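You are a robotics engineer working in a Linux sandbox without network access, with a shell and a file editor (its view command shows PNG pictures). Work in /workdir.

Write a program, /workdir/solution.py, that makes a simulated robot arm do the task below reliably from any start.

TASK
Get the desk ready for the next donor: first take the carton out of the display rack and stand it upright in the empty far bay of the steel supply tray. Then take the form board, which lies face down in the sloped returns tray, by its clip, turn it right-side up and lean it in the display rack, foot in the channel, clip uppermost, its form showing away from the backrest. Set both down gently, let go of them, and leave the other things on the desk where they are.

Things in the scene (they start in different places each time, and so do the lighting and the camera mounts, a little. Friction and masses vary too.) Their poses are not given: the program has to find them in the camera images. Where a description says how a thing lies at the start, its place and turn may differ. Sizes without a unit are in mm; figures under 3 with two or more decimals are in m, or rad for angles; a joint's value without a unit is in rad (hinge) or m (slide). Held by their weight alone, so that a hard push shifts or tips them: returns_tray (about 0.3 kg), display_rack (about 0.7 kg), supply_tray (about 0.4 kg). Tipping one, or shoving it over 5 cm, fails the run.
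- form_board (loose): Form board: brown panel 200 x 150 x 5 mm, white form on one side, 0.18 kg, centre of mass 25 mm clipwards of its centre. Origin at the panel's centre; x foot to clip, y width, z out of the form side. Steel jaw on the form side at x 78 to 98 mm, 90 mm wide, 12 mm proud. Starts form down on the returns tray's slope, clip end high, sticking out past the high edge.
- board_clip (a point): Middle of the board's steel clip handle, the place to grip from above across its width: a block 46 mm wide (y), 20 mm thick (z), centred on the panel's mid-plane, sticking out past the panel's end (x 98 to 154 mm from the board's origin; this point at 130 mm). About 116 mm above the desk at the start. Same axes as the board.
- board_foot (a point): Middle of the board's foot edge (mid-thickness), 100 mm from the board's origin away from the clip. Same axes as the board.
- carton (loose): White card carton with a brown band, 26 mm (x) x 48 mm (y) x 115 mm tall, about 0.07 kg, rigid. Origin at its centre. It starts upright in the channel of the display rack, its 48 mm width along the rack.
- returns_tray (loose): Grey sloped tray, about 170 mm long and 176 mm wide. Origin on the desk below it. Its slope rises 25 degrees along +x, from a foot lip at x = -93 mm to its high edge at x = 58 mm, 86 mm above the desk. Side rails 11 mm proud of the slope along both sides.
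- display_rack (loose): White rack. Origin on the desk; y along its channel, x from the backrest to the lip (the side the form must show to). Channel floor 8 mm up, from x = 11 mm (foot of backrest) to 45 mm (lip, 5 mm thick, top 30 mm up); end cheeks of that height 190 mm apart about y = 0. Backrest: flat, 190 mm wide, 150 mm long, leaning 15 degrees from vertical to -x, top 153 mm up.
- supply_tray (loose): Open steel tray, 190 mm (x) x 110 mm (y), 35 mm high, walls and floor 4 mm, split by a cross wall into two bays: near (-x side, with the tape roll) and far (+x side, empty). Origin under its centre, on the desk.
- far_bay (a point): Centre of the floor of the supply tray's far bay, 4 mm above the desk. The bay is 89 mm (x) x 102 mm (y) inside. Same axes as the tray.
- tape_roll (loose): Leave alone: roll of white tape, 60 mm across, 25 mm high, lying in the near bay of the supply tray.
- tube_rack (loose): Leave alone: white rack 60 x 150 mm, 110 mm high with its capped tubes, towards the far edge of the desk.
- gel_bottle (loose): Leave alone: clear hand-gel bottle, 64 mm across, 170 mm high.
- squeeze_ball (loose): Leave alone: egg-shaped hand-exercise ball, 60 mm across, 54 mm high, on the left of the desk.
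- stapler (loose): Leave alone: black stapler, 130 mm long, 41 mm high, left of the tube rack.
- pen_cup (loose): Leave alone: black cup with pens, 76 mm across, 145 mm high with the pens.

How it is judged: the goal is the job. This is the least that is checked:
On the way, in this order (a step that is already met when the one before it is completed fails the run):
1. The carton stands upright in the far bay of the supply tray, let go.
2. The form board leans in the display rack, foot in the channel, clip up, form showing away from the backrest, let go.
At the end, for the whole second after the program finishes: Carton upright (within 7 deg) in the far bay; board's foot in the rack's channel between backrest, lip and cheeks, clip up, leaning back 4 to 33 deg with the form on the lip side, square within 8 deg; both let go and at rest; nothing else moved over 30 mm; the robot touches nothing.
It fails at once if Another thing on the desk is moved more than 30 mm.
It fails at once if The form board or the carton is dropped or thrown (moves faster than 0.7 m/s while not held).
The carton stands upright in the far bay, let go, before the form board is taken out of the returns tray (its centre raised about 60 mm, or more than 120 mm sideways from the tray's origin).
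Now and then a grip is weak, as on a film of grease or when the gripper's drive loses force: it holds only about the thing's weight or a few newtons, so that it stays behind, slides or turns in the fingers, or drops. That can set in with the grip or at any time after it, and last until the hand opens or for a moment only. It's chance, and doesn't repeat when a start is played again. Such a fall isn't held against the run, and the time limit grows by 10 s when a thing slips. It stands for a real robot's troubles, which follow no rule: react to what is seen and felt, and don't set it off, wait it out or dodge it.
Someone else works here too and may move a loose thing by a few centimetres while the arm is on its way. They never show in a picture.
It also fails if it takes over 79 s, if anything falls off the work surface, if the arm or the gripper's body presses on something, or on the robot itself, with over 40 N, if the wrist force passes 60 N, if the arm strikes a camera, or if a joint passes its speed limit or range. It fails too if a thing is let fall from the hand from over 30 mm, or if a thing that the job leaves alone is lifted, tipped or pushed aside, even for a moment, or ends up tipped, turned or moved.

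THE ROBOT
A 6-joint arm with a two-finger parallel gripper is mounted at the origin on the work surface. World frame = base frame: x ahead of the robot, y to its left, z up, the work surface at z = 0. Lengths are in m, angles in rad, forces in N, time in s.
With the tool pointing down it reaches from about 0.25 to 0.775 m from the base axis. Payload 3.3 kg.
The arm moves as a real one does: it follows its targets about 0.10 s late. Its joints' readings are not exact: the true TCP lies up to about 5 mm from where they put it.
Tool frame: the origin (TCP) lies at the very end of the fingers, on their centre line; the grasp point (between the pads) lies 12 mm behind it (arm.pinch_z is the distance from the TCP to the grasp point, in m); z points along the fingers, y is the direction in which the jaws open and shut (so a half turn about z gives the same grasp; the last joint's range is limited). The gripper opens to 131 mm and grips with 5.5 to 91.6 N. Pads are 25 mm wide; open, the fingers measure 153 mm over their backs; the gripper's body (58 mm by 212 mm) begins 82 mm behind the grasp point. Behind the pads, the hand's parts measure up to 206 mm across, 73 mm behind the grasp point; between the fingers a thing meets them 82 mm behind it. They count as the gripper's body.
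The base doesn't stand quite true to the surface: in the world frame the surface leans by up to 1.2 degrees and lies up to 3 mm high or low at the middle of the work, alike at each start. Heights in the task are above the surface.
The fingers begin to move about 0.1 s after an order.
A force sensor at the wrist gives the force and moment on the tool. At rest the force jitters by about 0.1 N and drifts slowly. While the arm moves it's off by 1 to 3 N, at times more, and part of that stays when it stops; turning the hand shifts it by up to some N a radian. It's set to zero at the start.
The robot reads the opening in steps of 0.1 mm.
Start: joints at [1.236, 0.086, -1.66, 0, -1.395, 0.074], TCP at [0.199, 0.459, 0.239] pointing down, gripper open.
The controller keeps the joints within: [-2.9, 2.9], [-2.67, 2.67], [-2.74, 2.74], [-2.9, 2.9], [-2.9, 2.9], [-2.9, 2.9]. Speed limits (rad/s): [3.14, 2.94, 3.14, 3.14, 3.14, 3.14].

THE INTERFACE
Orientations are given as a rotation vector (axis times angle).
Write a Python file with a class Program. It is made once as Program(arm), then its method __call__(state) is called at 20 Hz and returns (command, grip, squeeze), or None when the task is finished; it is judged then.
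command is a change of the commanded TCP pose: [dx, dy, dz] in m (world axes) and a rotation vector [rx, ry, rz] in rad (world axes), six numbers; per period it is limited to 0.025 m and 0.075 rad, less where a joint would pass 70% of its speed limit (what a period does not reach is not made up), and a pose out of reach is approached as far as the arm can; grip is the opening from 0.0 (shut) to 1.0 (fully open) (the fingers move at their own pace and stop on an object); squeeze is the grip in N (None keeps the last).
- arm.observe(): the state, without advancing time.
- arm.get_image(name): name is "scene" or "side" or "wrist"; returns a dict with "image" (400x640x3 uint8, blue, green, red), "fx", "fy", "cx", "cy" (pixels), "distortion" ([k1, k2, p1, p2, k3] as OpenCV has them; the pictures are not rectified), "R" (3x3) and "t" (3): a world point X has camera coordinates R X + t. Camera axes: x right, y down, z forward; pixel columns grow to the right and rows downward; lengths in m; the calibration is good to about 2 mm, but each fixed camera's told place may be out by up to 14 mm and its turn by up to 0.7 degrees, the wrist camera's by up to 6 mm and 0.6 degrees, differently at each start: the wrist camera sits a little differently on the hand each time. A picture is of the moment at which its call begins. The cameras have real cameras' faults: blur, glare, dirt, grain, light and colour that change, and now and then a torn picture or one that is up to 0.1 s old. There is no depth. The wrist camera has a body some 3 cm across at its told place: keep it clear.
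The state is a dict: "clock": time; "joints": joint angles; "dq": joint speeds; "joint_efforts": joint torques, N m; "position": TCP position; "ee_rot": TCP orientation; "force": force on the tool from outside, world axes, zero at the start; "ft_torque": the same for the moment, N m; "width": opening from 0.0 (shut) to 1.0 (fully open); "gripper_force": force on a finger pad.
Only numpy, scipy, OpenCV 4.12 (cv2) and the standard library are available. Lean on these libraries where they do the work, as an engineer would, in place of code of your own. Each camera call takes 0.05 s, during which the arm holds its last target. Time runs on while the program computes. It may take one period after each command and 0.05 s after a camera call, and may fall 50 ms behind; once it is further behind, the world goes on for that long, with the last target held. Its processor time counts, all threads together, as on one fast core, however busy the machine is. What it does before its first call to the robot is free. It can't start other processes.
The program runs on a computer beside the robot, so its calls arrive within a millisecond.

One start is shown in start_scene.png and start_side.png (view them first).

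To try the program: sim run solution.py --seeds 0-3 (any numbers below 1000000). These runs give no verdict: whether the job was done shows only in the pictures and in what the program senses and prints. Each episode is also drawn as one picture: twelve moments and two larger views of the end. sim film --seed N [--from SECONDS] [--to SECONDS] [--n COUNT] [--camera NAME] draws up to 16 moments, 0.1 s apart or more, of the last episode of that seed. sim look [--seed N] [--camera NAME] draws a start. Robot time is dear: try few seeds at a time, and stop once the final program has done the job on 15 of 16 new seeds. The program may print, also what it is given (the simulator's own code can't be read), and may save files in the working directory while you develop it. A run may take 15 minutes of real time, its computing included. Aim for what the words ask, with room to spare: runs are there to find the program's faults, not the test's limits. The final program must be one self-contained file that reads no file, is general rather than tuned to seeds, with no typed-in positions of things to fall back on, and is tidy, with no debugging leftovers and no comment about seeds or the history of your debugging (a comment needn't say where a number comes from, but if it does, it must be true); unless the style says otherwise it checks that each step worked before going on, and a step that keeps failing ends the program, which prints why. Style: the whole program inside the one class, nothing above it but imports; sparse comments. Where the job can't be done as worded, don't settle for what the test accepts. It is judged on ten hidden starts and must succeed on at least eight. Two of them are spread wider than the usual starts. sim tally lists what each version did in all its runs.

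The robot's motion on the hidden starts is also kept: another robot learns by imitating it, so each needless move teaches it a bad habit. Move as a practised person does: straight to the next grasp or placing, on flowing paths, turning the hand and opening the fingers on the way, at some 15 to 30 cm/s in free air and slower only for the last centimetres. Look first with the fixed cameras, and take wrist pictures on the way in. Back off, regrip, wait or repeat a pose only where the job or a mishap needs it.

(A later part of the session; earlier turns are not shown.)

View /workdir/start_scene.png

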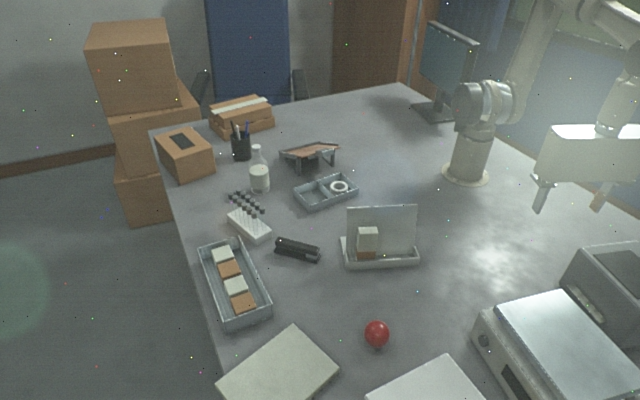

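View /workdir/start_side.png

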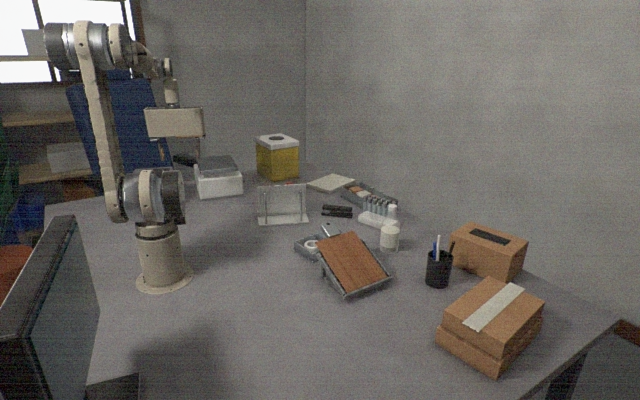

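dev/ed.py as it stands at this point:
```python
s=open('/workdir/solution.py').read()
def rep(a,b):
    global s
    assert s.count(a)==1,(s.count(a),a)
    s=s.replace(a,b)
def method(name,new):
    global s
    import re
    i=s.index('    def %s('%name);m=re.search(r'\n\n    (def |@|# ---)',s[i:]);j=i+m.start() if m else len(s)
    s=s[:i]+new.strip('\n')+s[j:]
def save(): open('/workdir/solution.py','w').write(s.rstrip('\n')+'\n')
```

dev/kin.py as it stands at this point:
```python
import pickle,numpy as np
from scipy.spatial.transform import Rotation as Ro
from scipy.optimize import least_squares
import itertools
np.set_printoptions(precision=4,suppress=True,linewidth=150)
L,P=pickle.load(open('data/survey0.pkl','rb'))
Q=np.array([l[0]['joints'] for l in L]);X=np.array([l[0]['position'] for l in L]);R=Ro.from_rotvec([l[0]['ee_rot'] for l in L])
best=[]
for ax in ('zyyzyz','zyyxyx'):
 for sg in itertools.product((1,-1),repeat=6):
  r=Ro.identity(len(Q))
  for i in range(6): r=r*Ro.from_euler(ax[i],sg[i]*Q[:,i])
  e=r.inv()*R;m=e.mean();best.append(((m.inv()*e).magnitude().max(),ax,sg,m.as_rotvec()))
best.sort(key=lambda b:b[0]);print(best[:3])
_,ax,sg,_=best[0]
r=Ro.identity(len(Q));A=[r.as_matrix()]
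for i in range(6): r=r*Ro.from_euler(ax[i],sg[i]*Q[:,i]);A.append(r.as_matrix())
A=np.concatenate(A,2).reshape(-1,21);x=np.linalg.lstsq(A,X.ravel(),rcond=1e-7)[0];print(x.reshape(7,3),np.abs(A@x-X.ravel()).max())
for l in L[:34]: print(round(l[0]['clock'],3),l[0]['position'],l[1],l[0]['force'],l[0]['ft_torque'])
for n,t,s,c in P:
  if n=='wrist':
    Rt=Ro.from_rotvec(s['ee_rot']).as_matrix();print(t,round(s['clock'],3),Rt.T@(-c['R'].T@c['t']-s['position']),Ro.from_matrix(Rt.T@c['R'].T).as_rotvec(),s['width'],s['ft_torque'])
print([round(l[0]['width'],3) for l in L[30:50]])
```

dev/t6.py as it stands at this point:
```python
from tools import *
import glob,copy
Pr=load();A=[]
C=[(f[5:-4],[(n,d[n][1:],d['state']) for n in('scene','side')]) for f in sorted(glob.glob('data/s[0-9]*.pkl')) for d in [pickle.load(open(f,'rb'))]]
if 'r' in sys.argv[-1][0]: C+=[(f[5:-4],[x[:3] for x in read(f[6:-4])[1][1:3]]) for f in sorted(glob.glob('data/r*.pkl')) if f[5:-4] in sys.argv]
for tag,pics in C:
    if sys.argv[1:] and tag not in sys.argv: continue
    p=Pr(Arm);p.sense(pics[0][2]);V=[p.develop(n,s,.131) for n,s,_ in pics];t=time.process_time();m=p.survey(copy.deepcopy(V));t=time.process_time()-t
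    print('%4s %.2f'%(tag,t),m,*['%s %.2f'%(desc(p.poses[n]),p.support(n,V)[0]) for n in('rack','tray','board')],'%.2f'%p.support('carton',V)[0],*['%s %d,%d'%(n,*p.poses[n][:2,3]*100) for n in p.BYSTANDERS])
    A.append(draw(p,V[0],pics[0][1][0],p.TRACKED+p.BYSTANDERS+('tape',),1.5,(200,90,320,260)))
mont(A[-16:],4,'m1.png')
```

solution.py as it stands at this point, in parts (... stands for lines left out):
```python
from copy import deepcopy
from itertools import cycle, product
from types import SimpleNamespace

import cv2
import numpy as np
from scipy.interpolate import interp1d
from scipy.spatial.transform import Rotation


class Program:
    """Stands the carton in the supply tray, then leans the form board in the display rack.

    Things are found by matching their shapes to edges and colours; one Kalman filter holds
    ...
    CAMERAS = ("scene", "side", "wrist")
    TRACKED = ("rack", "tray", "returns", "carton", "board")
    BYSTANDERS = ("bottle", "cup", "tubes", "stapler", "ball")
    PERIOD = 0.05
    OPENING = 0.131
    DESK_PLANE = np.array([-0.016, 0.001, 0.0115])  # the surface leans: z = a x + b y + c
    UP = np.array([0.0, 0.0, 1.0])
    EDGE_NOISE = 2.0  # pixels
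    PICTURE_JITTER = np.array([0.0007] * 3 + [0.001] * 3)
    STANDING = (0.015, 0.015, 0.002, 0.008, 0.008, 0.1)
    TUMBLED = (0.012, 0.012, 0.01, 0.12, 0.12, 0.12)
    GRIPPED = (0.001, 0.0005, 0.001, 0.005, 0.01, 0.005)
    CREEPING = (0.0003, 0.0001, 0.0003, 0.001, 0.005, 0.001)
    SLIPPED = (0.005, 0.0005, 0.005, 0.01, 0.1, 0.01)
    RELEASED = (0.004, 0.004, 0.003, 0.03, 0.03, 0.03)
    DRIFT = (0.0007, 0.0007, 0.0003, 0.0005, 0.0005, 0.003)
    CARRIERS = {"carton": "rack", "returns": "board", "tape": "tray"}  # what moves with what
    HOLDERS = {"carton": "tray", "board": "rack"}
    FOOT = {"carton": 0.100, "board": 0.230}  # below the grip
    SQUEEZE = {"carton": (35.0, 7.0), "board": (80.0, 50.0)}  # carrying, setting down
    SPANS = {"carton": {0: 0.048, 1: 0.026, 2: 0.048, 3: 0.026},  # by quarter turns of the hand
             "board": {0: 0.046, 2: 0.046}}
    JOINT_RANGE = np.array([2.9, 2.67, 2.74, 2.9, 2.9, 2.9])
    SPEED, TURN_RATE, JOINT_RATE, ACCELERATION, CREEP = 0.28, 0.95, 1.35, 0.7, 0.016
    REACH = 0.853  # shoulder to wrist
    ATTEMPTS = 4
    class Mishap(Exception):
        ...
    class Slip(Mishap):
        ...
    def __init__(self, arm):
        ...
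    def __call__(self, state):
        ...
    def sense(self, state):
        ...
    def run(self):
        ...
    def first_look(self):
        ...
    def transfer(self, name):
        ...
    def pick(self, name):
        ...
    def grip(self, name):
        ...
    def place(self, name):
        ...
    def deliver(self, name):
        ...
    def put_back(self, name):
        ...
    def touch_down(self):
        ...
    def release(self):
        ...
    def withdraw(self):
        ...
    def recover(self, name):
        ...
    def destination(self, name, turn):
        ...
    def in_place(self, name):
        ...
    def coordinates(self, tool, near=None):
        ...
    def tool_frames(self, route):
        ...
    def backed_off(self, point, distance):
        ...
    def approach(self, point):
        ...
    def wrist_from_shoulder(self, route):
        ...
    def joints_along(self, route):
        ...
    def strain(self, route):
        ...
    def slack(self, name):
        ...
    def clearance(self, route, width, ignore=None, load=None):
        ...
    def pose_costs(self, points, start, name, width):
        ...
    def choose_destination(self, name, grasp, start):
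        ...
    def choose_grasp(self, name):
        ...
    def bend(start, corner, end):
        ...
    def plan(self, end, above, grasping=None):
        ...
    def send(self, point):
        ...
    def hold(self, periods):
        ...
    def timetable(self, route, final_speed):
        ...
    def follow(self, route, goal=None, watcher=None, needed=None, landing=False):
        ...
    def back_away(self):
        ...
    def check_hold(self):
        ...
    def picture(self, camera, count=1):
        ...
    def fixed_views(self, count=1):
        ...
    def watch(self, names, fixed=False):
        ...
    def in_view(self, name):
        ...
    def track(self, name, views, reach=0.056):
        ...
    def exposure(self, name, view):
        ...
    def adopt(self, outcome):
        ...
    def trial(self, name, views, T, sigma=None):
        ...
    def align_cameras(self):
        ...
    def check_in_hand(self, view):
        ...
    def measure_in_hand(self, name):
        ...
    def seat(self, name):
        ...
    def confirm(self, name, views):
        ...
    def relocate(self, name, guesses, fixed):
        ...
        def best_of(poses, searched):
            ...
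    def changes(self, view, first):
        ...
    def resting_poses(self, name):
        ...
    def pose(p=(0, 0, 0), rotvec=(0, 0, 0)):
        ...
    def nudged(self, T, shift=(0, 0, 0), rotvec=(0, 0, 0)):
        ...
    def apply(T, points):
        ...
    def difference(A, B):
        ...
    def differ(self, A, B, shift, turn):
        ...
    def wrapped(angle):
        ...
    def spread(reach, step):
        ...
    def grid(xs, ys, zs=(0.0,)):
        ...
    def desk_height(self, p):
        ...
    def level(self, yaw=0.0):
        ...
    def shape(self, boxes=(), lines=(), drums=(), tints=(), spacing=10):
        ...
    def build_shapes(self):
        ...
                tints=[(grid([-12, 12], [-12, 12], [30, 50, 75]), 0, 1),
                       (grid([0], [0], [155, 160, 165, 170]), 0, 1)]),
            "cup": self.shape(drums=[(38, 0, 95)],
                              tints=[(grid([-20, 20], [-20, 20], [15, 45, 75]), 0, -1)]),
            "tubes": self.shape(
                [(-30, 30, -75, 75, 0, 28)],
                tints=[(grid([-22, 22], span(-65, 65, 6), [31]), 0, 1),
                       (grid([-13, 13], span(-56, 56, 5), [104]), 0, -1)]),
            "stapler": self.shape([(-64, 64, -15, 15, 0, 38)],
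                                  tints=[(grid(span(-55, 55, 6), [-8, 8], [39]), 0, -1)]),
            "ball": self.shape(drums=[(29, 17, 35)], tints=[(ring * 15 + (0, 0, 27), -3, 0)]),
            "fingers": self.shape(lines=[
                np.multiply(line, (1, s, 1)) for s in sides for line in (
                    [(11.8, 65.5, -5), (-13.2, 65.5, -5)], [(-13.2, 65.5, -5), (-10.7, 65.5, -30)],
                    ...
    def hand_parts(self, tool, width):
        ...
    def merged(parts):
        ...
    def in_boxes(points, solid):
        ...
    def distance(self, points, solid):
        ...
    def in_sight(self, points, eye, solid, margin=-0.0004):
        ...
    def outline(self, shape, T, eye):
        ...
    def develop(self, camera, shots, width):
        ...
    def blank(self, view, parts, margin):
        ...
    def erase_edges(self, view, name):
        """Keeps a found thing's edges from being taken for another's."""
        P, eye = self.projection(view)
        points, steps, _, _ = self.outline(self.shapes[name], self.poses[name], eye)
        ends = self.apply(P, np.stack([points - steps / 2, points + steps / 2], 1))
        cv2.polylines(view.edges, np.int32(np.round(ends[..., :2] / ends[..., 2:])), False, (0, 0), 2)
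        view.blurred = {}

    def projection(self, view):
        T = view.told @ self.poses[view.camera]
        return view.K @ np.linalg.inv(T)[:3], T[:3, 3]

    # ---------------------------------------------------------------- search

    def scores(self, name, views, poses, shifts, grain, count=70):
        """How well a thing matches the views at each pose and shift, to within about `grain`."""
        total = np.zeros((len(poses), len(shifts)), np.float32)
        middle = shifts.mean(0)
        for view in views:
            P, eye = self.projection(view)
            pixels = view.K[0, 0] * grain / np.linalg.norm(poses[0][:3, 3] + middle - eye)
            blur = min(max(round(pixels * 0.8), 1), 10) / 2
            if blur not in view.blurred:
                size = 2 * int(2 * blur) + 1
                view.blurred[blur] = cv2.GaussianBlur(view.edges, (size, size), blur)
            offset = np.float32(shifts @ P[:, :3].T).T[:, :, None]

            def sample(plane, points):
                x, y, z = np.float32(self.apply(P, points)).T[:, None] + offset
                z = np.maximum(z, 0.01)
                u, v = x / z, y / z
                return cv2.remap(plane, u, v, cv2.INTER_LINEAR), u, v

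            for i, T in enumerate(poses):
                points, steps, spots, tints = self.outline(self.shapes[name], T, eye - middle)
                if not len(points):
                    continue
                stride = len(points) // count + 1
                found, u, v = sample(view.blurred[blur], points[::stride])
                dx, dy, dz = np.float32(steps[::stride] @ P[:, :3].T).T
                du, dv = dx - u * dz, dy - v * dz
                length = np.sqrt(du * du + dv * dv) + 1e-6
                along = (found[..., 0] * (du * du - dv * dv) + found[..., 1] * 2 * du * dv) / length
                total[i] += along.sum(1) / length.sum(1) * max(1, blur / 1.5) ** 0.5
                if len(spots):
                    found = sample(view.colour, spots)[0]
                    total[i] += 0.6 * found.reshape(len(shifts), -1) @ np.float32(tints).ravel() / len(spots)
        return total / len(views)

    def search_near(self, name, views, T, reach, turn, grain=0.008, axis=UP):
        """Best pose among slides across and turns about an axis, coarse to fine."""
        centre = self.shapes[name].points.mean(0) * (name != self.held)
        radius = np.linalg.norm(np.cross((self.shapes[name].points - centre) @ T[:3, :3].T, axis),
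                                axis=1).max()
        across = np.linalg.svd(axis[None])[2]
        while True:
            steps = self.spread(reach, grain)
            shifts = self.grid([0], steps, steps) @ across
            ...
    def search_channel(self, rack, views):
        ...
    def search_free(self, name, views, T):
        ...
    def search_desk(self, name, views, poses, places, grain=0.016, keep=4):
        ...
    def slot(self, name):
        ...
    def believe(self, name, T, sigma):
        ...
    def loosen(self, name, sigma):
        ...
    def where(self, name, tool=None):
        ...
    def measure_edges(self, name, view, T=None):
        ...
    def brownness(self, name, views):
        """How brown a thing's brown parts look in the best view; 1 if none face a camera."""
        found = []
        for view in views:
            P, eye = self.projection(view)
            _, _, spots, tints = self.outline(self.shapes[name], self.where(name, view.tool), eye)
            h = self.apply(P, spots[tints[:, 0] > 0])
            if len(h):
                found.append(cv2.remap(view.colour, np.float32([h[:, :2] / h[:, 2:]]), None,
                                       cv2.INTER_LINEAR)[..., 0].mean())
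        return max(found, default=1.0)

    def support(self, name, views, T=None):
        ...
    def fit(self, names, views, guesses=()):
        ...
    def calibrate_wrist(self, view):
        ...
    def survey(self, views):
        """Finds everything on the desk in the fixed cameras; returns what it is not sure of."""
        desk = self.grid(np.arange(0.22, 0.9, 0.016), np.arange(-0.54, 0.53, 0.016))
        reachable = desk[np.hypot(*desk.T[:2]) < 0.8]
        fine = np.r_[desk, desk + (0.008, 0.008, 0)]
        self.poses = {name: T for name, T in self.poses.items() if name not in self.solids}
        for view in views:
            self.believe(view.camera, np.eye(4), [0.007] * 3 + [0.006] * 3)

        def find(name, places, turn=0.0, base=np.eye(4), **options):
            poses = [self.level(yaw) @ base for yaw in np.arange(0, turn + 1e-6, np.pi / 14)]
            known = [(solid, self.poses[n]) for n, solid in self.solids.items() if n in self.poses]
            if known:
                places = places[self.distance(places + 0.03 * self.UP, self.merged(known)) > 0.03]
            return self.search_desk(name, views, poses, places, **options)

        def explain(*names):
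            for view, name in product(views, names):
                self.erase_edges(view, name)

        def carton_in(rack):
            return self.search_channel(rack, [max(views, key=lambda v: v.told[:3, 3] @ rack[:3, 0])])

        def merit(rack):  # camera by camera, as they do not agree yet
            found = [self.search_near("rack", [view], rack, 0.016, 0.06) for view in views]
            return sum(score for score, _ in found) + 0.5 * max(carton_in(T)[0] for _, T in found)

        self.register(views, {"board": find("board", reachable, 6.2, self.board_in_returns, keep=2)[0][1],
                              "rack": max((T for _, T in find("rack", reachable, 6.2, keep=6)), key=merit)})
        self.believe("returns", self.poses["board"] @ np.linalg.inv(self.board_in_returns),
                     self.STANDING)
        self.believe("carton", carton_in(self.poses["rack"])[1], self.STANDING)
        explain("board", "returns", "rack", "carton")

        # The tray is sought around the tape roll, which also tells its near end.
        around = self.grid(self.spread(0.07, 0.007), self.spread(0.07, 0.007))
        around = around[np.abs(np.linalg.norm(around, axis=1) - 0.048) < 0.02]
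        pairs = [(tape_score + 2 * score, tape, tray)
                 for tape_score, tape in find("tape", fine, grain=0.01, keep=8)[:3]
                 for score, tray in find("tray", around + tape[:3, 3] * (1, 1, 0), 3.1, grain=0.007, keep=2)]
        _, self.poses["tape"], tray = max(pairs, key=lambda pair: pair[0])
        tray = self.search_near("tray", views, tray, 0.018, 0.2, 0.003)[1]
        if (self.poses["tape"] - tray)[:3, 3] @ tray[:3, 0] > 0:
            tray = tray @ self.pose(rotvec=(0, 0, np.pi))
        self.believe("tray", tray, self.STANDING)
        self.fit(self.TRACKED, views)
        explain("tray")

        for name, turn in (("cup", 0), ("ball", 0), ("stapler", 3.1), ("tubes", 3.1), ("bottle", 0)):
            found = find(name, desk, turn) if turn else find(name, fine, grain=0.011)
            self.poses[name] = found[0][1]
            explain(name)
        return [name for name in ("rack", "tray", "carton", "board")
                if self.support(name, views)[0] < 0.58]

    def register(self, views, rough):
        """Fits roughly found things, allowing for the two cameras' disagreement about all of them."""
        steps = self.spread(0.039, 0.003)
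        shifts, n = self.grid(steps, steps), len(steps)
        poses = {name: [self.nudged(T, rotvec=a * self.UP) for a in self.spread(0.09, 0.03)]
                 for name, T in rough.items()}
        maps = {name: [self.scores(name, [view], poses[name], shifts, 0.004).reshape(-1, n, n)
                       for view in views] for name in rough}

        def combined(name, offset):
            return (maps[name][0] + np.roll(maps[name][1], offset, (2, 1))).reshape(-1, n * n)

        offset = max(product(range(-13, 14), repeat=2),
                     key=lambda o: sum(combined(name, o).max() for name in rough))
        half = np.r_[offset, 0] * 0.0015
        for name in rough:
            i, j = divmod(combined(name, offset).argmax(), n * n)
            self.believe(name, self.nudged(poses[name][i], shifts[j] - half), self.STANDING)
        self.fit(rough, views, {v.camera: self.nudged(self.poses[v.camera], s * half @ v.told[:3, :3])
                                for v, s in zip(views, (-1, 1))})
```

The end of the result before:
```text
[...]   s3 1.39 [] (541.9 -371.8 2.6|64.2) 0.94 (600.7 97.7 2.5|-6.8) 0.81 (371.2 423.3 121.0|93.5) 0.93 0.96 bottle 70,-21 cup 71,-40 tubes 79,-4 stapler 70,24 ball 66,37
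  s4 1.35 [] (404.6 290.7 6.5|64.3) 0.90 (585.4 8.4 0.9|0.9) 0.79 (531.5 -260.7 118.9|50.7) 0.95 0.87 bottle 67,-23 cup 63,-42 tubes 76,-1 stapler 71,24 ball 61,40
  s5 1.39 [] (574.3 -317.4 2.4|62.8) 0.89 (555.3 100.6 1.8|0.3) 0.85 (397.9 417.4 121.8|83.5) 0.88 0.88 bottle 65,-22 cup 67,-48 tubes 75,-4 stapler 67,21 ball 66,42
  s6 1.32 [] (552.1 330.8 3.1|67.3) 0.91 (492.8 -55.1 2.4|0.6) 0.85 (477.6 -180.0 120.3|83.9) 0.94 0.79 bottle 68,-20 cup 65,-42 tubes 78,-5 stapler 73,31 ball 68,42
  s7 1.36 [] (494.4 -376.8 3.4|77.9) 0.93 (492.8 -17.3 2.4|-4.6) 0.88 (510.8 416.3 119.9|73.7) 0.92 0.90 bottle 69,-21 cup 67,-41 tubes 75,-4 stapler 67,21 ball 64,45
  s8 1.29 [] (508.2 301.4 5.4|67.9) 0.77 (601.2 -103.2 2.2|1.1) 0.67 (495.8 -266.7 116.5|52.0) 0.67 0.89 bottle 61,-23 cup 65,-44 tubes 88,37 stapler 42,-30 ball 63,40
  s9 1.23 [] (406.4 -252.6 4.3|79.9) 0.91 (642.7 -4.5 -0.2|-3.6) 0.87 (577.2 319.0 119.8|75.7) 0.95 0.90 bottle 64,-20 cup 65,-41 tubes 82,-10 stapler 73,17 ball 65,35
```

```bash
cd /workdir; sed -i 's/self.spread(0.09, 0.03)/self.spread(0.21, 0.03)/' solution.py; sed -i "s/^mont(A.*/    A.append(draw(p,V[1],pics[1][1][0],p.TRACKED+p.BYSTANDERS+('tape',),1.5,(190,100,320,260)))\nmont(A[-16:],4,'m1.png')/" dev/t6.py; python3 dev/t6.py s100 s8 s110 s111 s118 s102 s1 s107
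```

View /workdir/m1.png

```text
  s1 1.43 [] (402.5 -201.7 4.5|68.2) 0.92 (463.1 13.5 3.3|6.2) 0.86 (601.8 340.0 119.1|64.2) 0.92 0.75 bottle 71,-19 cup 65,-47 tubes 78,0 stapler 91,27 ball 74,33
s100 1.34 ['board'] (499.6 254.4 3.8|77.7) 0.89 (484.3 32.3 3.7|5.9) 0.87 (496.5 -364.6 119.9|62.2) 0.49 0.77 bottle 62,-23 cup 61,-43 tubes 75,-4 stapler 68,18 ball 63,33
s102 1.37 [] (423.2 249.7 5.0|73.4) 0.89 (522.0 58.4 1.4|5.4) 0.91 (581.8 -200.5 118.1|85.7) 0.94 0.87 bottle 70,-19 cup 66,-49 tubes 82,39 stapler 68,16 ball 60,36
s107 1.33 [] (412.3 157.3 4.0|80.4) 0.90 (628.1 -18.9 0.2|-3.9) 0.86 (544.7 -179.5 120.1|84.0) 0.95 0.79 bottle 68,-22 cup 65,-46 tubes 91,-11 stapler 67,15 ball 62,39
s110 1.39 [] (599.5 -234.3 2.1|73.9) 0.94 (627.4 -38.8 1.8|3.2) 0.86 (535.0 295.6 118.8|79.4) 0.94 0.95 bottle 22,49 cup 63,-41 tubes 78,6 stapler 69,23 ball 67,38
s111 1.38 [] (569.3 221.0 3.9|79.9) 0.85 (662.8 -62.6 0.9|1.3) 0.67 (408.1 -155.0 120.6|86.3) 0.90 0.87 bottle 64,-20 cup 68,-42 tubes 76,11 stapler 72,34 ball 61,40
s118 1.40 [] (606.8 -386.5 2.1|79.5) 0.89 (510.7 -22.9 2.7|6.6) 0.77 (524.5 306.6 120.5|74.9) 0.93 0.65 bottle 65,-22 cup 66,-54 tubes 76,1 stapler 70,19 ball 62,42
  s8 1.28 [] (508.2 301.4 5.4|67.9) 0.77 (601.2 -103.2 2.2|1.1) 0.67 (495.8 -266.7 116.5|52.0) 0.67 0.89 bottle 61,-23 cup 65,-44 tubes 88,37 stapler 42,-30 ball 63,40
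```

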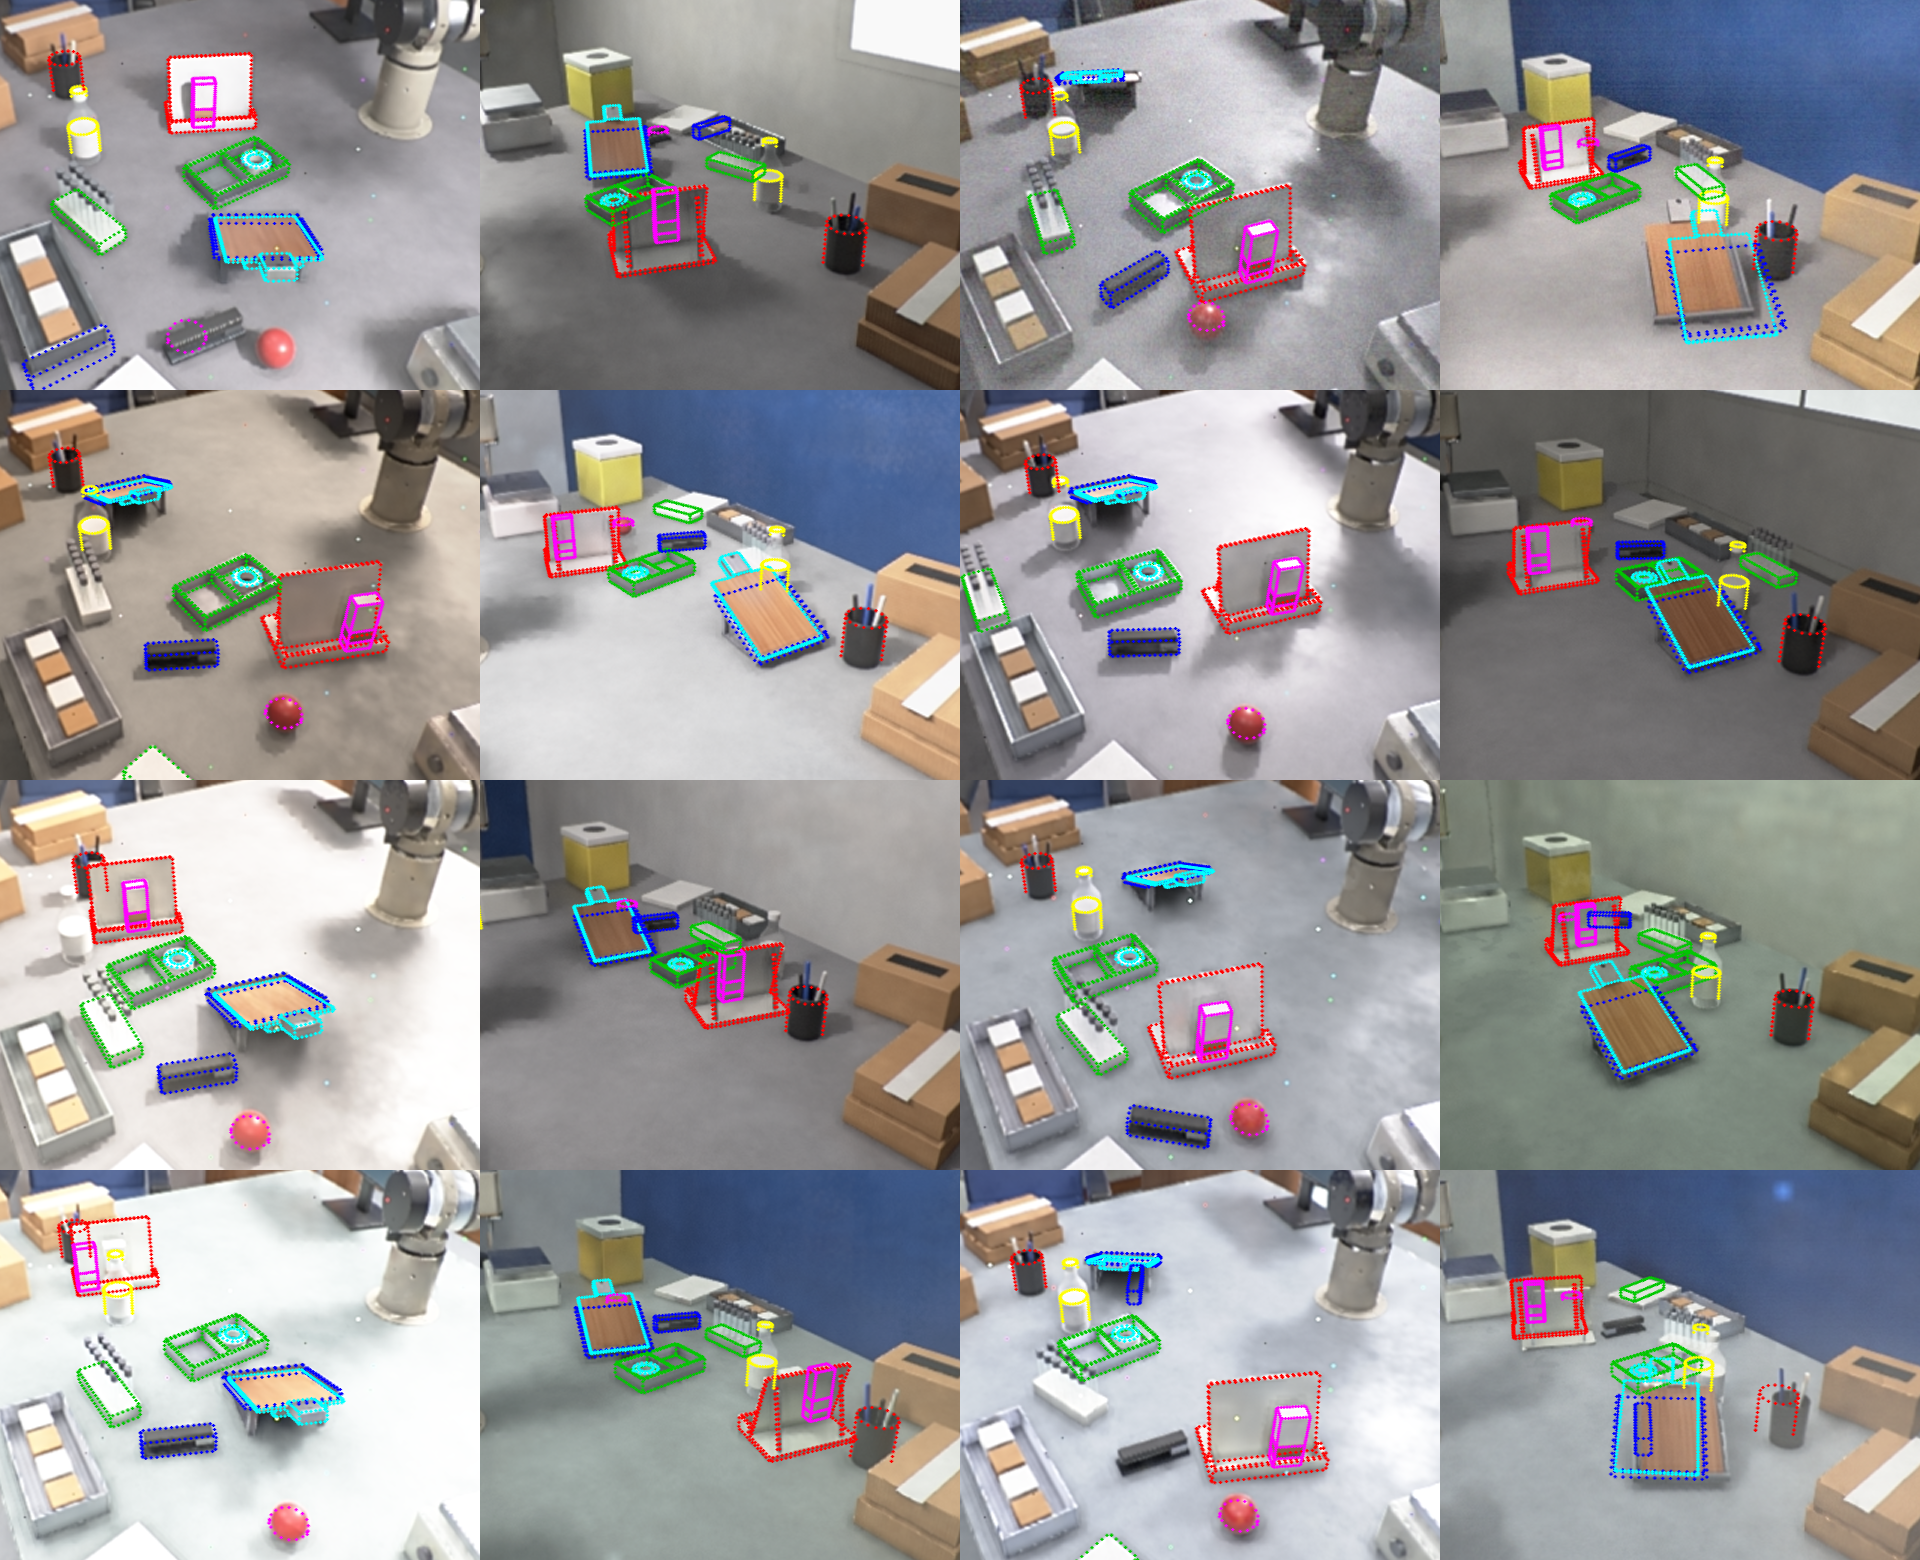

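```bash
cd /workdir/dev; python3 - <<'E'
from ed import *
rep('from scipy.spatial','from scipy.optimize import least_squares\nfrom scipy.spatial')
method('register','''
    def register(self, views, rough):
        """Fits roughly found things and the fixed cameras, which at first disagree about them."""
        sightings = []
        for (name, T), view in product(rough.items(), views):
            self.believe(name, T, self.STANDING)
            points = self.shapes[name].points[::25]
            T = self.search_near(name, [view], T, 0.06, 0.2, 0.006)[1]
            sightings.append((name, view, points, self.pixels(self.projection(view)[0] @ T, points)))
        names = list(rough) + [view.camera for view in views]
        sigmas = np.array([np.sqrt(np.diag(self.covariance))[self.slot(name)] for name in names])

        def unpack(x):
            return {name: self.nudged(self.poses[name], *step.reshape(2, 3))
                    for name, step in zip(names, x.reshape(-1, 6) * sigmas)}

        def misses(x):
            poses, out = unpack(x), [x]
            for name, view, points, seen in sightings:
                P = view.K @ np.linalg.inv(view.told @ poses[view.camera])[:3] @ poses[name]
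                out.append((self.pixels(P, points) - seen).ravel() * self.breadth(seen) / 40)
            return np.concatenate(out)

        self.fit(rough, views, unpack(least_squares(misses, np.zeros(sigmas.size), max_nfev=4).x))

    def pixels(self, P, points):
        h = self.apply(P, points)
        return h[..., :2] / np.maximum(h[..., 2:], 0.01)

    @staticmethod
    def breadth(pixels):
        """The narrower spread of some pixels, capped; it is small for a thing seen edge on."""
        pixels = pixels - pixels.mean(0)
        return min(np.sqrt(abs(np.linalg.eigvalsh(pixels.T @ pixels / len(pixels))[0]) + 0.1), 9.0)
''')
method('scores','''
    def scores(self, name, views, poses, shifts, grain, count=70):
        """How well a thing matches the views at each pose and shift, to within about `grain`."""
        total, weights = np.zeros((len(poses), len(shifts))), np.full((len(poses), 1), 1e-6)
        middle = shifts.mean(0)
        for view in views:
            P, eye = self.projection(view)
            pixels = view.K[0, 0] * grain / np.linalg.norm(poses[0][:3, 3] + middle - eye)
            blur = min(max(round(pixels * 0.8), 1), 10) / 2
            if blur not in view.blurred:
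                size = 2 * int(2 * blur) + 1
                view.blurred[blur] = cv2.GaussianBlur(view.edges, (size, size), blur)
            offset = np.float32(shifts @ P[:, :3].T).T[:, :, None]

            def sample(plane, points):
                x, y, z = np.float32(self.apply(P, points).T, order="C")[:, None] + offset
                z = np.maximum(z, 0.01)
                u, v = x / z, y / z
                return cv2.remap(plane, u, v, cv2.INTER_LINEAR), u, v

            for i, T in enumerate(poses):
                points, steps, spots, tints = self.outline(self.shapes[name], T, eye - middle)
                if not len(points):
                    continue
                stride = len(points) // count + 1
                found, u, v = sample(view.blurred[blur], points[::stride])
                dx, dy, dz = np.float32(P[:, :3] @ steps[::stride].T)
                du, dv = dx - u * dz, dy - v * dz
                length = np.sqrt(du * du + dv * dv) + 1e-6
                along = (found[..., 0] * (du * du - dv * dv) + found[..., 1] * 2 * du * dv) / length
                score = along.sum(1) / length.sum(1) * max(1, blur / 1.5) ** 0.5
                if len(spots):
                    found = sample(view.colour, spots)[0].reshape(len(shifts), -1)
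                    score += found @ np.float32(tints).ravel() * (0.6 / len(spots))
                weight = self.breadth(self.pixels(P, points + middle))
                total[i] += weight * np.maximum(score, 0)
                weights[i] += weight
        return total / weights
''')
rep('np.float32(self.apply(P, points).T, order="C")','np.ascontiguousarray(self.apply(P, points).T, np.float32)')
rep('np.float32(shifts @ P[:, :3].T).T[:, :, None]','np.float32(P[:, :3] @ shifts.T)[:, :, None]')
rep('[104]), 0, -1)','[104]), 0, -2)')
rep('("rack", "tray", "carton", "board")\n                if self.support(name, views)[0] < 0.58]','("rack", "tray", "board") if self.support(name, views)[0] < 0.58]')
rep('''            self.poses[name] = found[0][1]
            explain(name)
''','''            self.poses[name] = found[0][1]
            explain(name)
        self.dbg = [round(f[0], 2) for f in found], round(self.support("bottle", views)[0], 2) if 0 else ''
''')
rep('''        ends = self.apply(P, np.stack([points - steps / 2, points + steps / 2], 1))
        cv2.polylines(view.edges, np.int32(np.round(ends[..., :2] / ends[..., 2:])), False, (0, 0), 2)''','''        ends = self.pixels(P, np.stack([points - steps / 2, points + steps / 2], 1))
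        cv2.polylines(view.edges, np.int32(np.round(ends)), False, (0, 0), 2)''')
rep('''            h = self.apply(P, spots[tints[:, 0] > 0])
            if len(h):
                found.append(cv2.remap(view.colour, np.float32([h[:, :2] / h[:, 2:]]), None,
                                       cv2.INTER_LINEAR)[..., 0].mean())''','''            uv = np.float32([self.pixels(P, spots[tints[:, 0] > 0])])
            if uv.size:
                found.append(cv2.remap(view.colour, uv, None, cv2.INTER_LINEAR)[..., 0].mean())''')
save()
E
cd ..; sed -i "s/for n in p.BYSTANDERS\])/for n in p.BYSTANDERS],getattr(p,'dbg',''))/" dev/t6.py; python3 dev/t6.py
```

```text
  s0 0.84 [] (378.7 227.3 7.0|74.1) 0.82 (464.8 -40.4 3.1|-7.4) 0.80 (453.3 -218.8 120.3|46.3) 0.95 0.84 bottle 70,-19 cup 61,-41 tubes 77,-1 stapler 74,19 ball 62,36 ([0.86, 0.86, 0.31, 0.3], '')
  s1 0.79 [] (407.0 -195.7 3.9|68.1) 0.92 (467.6 19.3 3.2|6.2) 0.86 (606.0 345.4 119.4|64.2) 0.92 0.75 bottle 71,-18 cup 66,-47 tubes 79,1 stapler 72,33 ball 64,41 ([0.96, 0.93, 0.85, 0.35], '')
 s10 0.81 [] (588.6 315.9 3.0|78.1) 0.88 (654.8 -19.2 0.7|-5.1) 0.89 (587.4 -228.9 117.8|52.3) 0.96 0.88 bottle 67,-20 cup 64,-43 tubes 85,-9 stapler 70,16 ball 67,44 ([0.79, 0.78, 0.38, 0.29], '')
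s100 0.83 [] (504.3 260.3 3.5|78.1) 0.89 (490.9 40.2 1.8|6.2) 0.87 (490.8 -294.6 121.1|62.1) 0.95 0.77 bottle 63,-23 cup 61,-43 tubes 75,-3 stapler 69,19 ball 63,33 ([0.88, 0.87, 0.78, 0.31], '')
s101 0.93 [] (619.4 -321.6 2.1|68.1) 0.87 (468.8 34.9 1.4|0.0) 0.89 (554.3 416.9 120.0|63.7) 0.93 0.97 bottle 73,-20 cup 61,-47 tubes 79,1 stapler 70,23 ball 64,42 ([0.56, 0.32, 0.26, 0.25], '')
s102 0.99 [] (425.1 250.2 5.0|73.5) 0.88 (523.4 58.4 1.3|5.3) 0.91 (582.3 -201.4 118.1|85.7) 0.93 0.88 bottle 70,-19 cup 66,-49 tubes 77,-6 stapler 68,16 ball 60,37 ([0.67, 0.64, 0.3, 0.29], '')
s103 1.04 [] (528.4 -329.2 3.4|73.9) 0.90 (444.8 88.5 4.4|-5.6) 0.86 (522.0 403.6 119.3|98.2) 0.95 0.87 bottle 64,-17 cup 66,-45 tubes 74,-6 stapler 73,18 ball 62,41 ([0.63, 0.63, 0.33, 0.31], '')
s104 0.98 [] (515.1 373.8 2.7|68.2) 0.89 (604.6 111.6 0.6|0.3) 0.88 (637.9 -172.1 119.0|49.4) 0.95 0.88 bottle 73,-15 cup 63,-48 tubes 76,4 stapler 71,22 ball 65,53 ([0.72, 0.41, 0.33, 0.28], '')
s105 0.94 [] (438.8 218.6 5.0|70.2) 0.84 (491.7 -36.0 2.2|2.4) 0.90 (600.8 -294.0 118.7|44.3) 0.95 0.92 bottle 69,-20 cup 65,-49 tubes 74,0 stapler 70,18 ball 63,43 ([0.7, 0.7, 0.32, 0.3], '')
s106 0.96 [] (440.1 -251.4 5.3|64.3) 0.93 (591.4 -36.4 0.4|-7.0) 0.87 (429.1 454.4 119.9|78.7) 0.90 0.98 bottle 67,-19 cup 63,-40 tubes 76,2 stapler 68,27 ball 62,46 ([0.85, 0.84, 0.36, 0.27], '')
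s107 0.91 [] (408.4 157.0 3.8|80.2) 0.89 (623.2 -19.4 0.3|-3.6) 0.86 (539.4 -180.6 120.3|84.2) 0.94 0.79 bottle 68,-22 cup 65,-46 tubes 90,-11 stapler 67,15 ball 61,39 ([0.88, 0.87, 0.35, 0.34], '')
s108 1.01 [] (361.7 311.0 6.5|78.1) 0.89 (477.0 43.7 3.4|-6.6) 0.84 (519.3 -300.8 119.5|49.9) 0.92 0.86 bottle 66,-22 cup 64,-47 tubes 77,-2 stapler 69,17 ball 58,39 ([0.83, 0.83, 0.31, 0.31], '')
s109 0.97 [] (554.2 -210.0 1.0|70.6) 0.97 (628.7 62.5 1.6|1.0) 0.85 (583.6 408.5 120.0|54.3) 0.96 1.00 bottle 70,-26 cup 62,-41 tubes 76,-7 stapler 72,21 ball 62,44 ([0.86, 0.84, 0.31, 0.3], '')
 s11 0.93 [] (499.0 164.8 3.4|63.8) 0.88 (535.4 -101.7 2.9|6.7) 0.83 (600.7 -181.1 118.8|58.3) 0.93 0.99 bottle 68,-19 cup 61,-48 tubes 79,-3 stapler 64,26 ball 61,41 ([0.64, 0.37, 0.3, 0.28], '')
s110 1.04 [] (597.1 -236.0 2.2|74.2) 0.94 (625.0 -40.4 1.7|2.9) 0.87 (533.1 293.9 118.6|79.4) 0.94 0.95 bottle 22,49 cup 63,-41 tubes 77,6 stapler 69,23 ball 67,38 ([0.33, 0.29, 0.28, 0.28], '')
s111 0.95 [] (570.1 217.1 4.1|80.2) 0.90 (664.8 -64.0 0.6|0.6) 0.63 (410.1 -156.4 120.3|86.2) 0.90 0.90 bottle 64,-21 cup 68,-43 tubes 76,11 stapler 73,34 ball 61,40 ([0.84, 0.81, 0.35, 0.32], '')
s112 0.95 [] (450.5 220.7 2.6|65.3) 0.93 (644.1 -41.6 1.9|-8.3) 0.83 (516.1 -251.6 120.1|64.9) 0.89 0.85 bottle 70,-20 cup 70,-46 tubes 79,12 stapler 66,17 ball 64,41 ([0.73, 0.69, 0.32, 0.31], '')
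s113 0.95 [] (556.3 182.3 2.6|63.4) 0.91 (479.5 -113.1 3.5|6.5) 0.78 (483.5 -232.8 120.1|67.1) 0.93 0.98 bottle 70,-23 cup 64,-41 tubes 72,2 stapler 68,24 ball 62,35 ([0.97, 0.97, 0.34, 0.34], '')
s114 1.13 [] (435.4 -392.5 4.7|71.0) 0.94 (477.4 3.0 2.5|-3.7) 0.81 (465.2 483.8 120.8|95.4) 0.87 0.97 bottle 64,-20 cup 65,-43 tubes 77,-1 stapler 66,27 ball 64,41 ([0.94, 0.93, 0.34, 0.33], '')
s115 1.11 [] (527.4 -324.1 2.8|69.3) 0.93 (516.5 -19.1 2.0|-4.1) 0.89 (541.6 385.8 119.8|86.0) 0.93 0.84 bottle 69,-26 cup 65,-44 tubes 80,-9 stapler 74,20 ball 68,40 ([0.55, 0.33, 0.3, 0.29], '')
s116 1.18 [] (411.5 140.1 3.5|71.0) 0.97 (608.4 -64.9 1.6|2.5) 0.84 (486.9 -230.9 121.1|86.2) 0.91 0.92 bottle 64,-23 cup 67,-48 tubes 78,2 stapler 62,7 ball 67,41 ([0.76, 0.38, 0.38, 0.35], '')
s117 1.12 [] (440.1 255.8 5.5|68.1) 0.87 (549.0 40.3 1.7|4.4) 0.83 (539.1 -326.7 117.8|69.6) 0.88 0.88 bottle 64,-27 cup 69,-49 tubes 76,-2 stapler 73,15 ball 60,36 ([0.69, 0.69, 0.36, 0.32], '')
s118 1.09 [] (611.4 -386.4 1.9|79.2) 0.89 (515.4 -22.1 2.6|6.5) 0.77 (529.3 307.3 120.6|74.9) 0.93 0.65 bottle 65,-22 cup 66,-54 tubes 77,2 stapler 70,19 ball 62,42 ([0.62, 0.36, 0.34, 0.26], '')
s119 1.11 [] (399.7 314.5 6.5|61.4) 0.90 (574.7 -71.8 0.9|-1.0) 0.86 (426.0 -104.9 121.0|77.7) 0.96 0.87 bottle 69,-28 cup 68,-46 tubes 77,-2 stapler 68,23 ball 60,40 ([1.02, 1.01, 0.29, 0.29], '')
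 s12 1.04 [] (535.1 -267.4 3.3|62.7) 0.89 (478.3 61.5 3.2|0.4) 0.84 (556.3 398.1 118.9|53.7) 0.94 0.93 bottle 63,-17 cup 64,-41 tubes 74,-3 stapler 68,21 ball 64,36 ([0.47, 0.47, 0.27, 0.25], '')
s120 1.03 [] (581.9 275.6 1.3|67.2) 0.91 (522.4 -64.7 1.9|-4.7) 0.84 (574.6 -185.8 119.3|65.4) 0.97 0.90 bottle 69,-20 cup 66,-46 tubes 76,0 stapler 60,10 ball 64,39 ([0.84, 0.84, 0.42, 0.33], '')
s121 1.00 [] (429.1 336.8 5.0|68.4) 0.88 (641.6 -114.5 0.7|0.3) 0.75 (452.5 -246.2 119.8|62.2) 0.92 0.83 bottle 60,-25 cup 63,-39 tubes 78,4 stapler 70,18 ball 57,41 ([0.82, 0.82, 0.43, 0.39], '')
s122 1.08 [] (419.1 259.7 4.9|62.4) 0.86 (584.7 -2.1 0.3|0.2) 0.86 (629.3 -238.3 118.3|63.3) 0.95 0.85 bottle 72,-18 cup 69,-46 tubes 77,-1 stapler 70,19 ball 61,35 ([0.73, 0.73, 0.35, 0.3], '')
s123 0.96 [] (451.3 -324.1 4.2|65.8) 0.93 (650.4 24.2 0.3|-4.5) 0.85 (566.8 373.9 120.0|71.3) 0.94 0.98 bottle 68,-21 cup 65,-46 tubes 80,-10 stapler 73,19 ball 68,42 ([0.84, 0.84, 0.31, 0.27], '')
 s13 0.98 [] (456.5 -334.4 3.9|60.5) 0.95 (545.9 -122.2 0.1|-4.7) 0.86 (543.0 286.5 120.3|57.9) 0.94 0.91 bottle 64,-24 cup 62,-43 tubes 86,-15 stapler 71,13 ball 62,41 ([0.79, 0.77, 0.37, 0.32], '')
 s14 1.00 [] (383.9 -374.4 5.0|75.9) 0.89 (650.9 82.2 0.5|-0.2) 0.91 (415.1 463.5 121.4|77.9) 0.93 0.94 bottle 62,-20 cup 60,-46 tubes 75,-15 stapler 70,25 ball 60,46 ([0.97, 0.97, 0.77, 0.28], '')
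 s15 1.04 [] (484.1 190.4 2.9|67.0) 0.89 (461.3 -16.0 5.1|-6.7) 0.74 (460.5 -66.0 119.9|87.9) 0.92 0.89 bottle 70,-23 cup 64,-41 tubes 77,0 stapler 69,15 ball 61,40 ([1.03, 1.03, 0.33, 0.22], '')
  s2 1.05 [] (576.1 349.6 4.1|61.6) 0.86 (565.0 -73.1 1.0|-3.8) 0.83 (597.9 -160.4 116.3|81.6) 0.91 0.94 bottle 79,-19 cup 71,-44 tubes 75,-1 stapler 71,20 ball 66,43 ([0.87, 0.87, 0.86, 0.25], '')
  s3 0.98 [] (542.7 -371.5 2.6|63.8) 0.94 (602.2 99.0 2.5|-7.4) 0.82 (373.1 424.9 121.0|93.4) 0.93 0.96 bottle 70,-21 cup 71,-39 tubes 80,-4 stapler 70,24 ball 66,38 ([0.74, 0.74, 0.33, 0.29], '')
  s4 1.02 [] (411.0 297.7 5.6|64.1) 0.83 (585.7 8.3 1.7|0.6) 0.79 (532.9 -261.4 119.4|50.6) 0.95 0.87 bottle 67,-23 cup 63,-42 tubes 76,-2 stapler 71,24 ball 61,40 ([0.83, 0.83, 0.35, 0.27], '')
  s5 1.02 [] (574.0 -313.7 2.2|62.7) 0.88 (555.0 104.8 1.8|1.2) 0.85 (397.7 420.9 122.0|83.5) 0.88 0.89 bottle 65,-22 cup 67,-48 tubes 75,-3 stapler 67,21 ball 67,43 ([0.52, 0.3, 0.28, 0.28], '')
  s6 0.91 [] (552.0 330.2 3.1|67.4) 0.91 (493.0 -55.3 2.5|0.7) 0.86 (477.0 -180.1 120.4|84.1) 0.94 0.80 bottle 68,-20 cup 65,-42 tubes 78,-5 stapler 73,31 ball 68,42 ([0.77, 0.73, 0.6, 0.35], '')
  s7 0.88 [] (494.8 -377.1 3.1|77.7) 0.94 (492.8 -18.1 2.5|-4.7) 0.88 (511.0 415.5 119.9|73.7) 0.92 0.88 bottle 69,-21 cup 67,-41 tubes 75,-4 stapler 67,21 ball 64,45 ([0.84, 0.83, 0.29, 0.25], '')
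  s8 0.93 [] (512.4 280.5 2.1|68.2) 0.88 (612.4 -123.1 0.6|2.5) 0.77 (513.8 -277.2 119.7|56.4) 0.88 0.88 bottle 63,-24 cup 66,-45 tubes 75,-1 stapler 68,19 ball 64,38 ([0.65, 0.64, 0.3, 0.29], '')
  s9 0.99 [] (406.2 -250.7 4.1|80.0) 0.91 (643.0 -3.0 -0.1|-3.6) 0.87 (576.1 320.6 119.8|76.1) 0.94 0.90 bottle 64,-20 cup 65,-40 tubes 82,-10 stapler 73,17 ball 65,35 ([0.95, 0.95, 0.41, 0.39], '')
```

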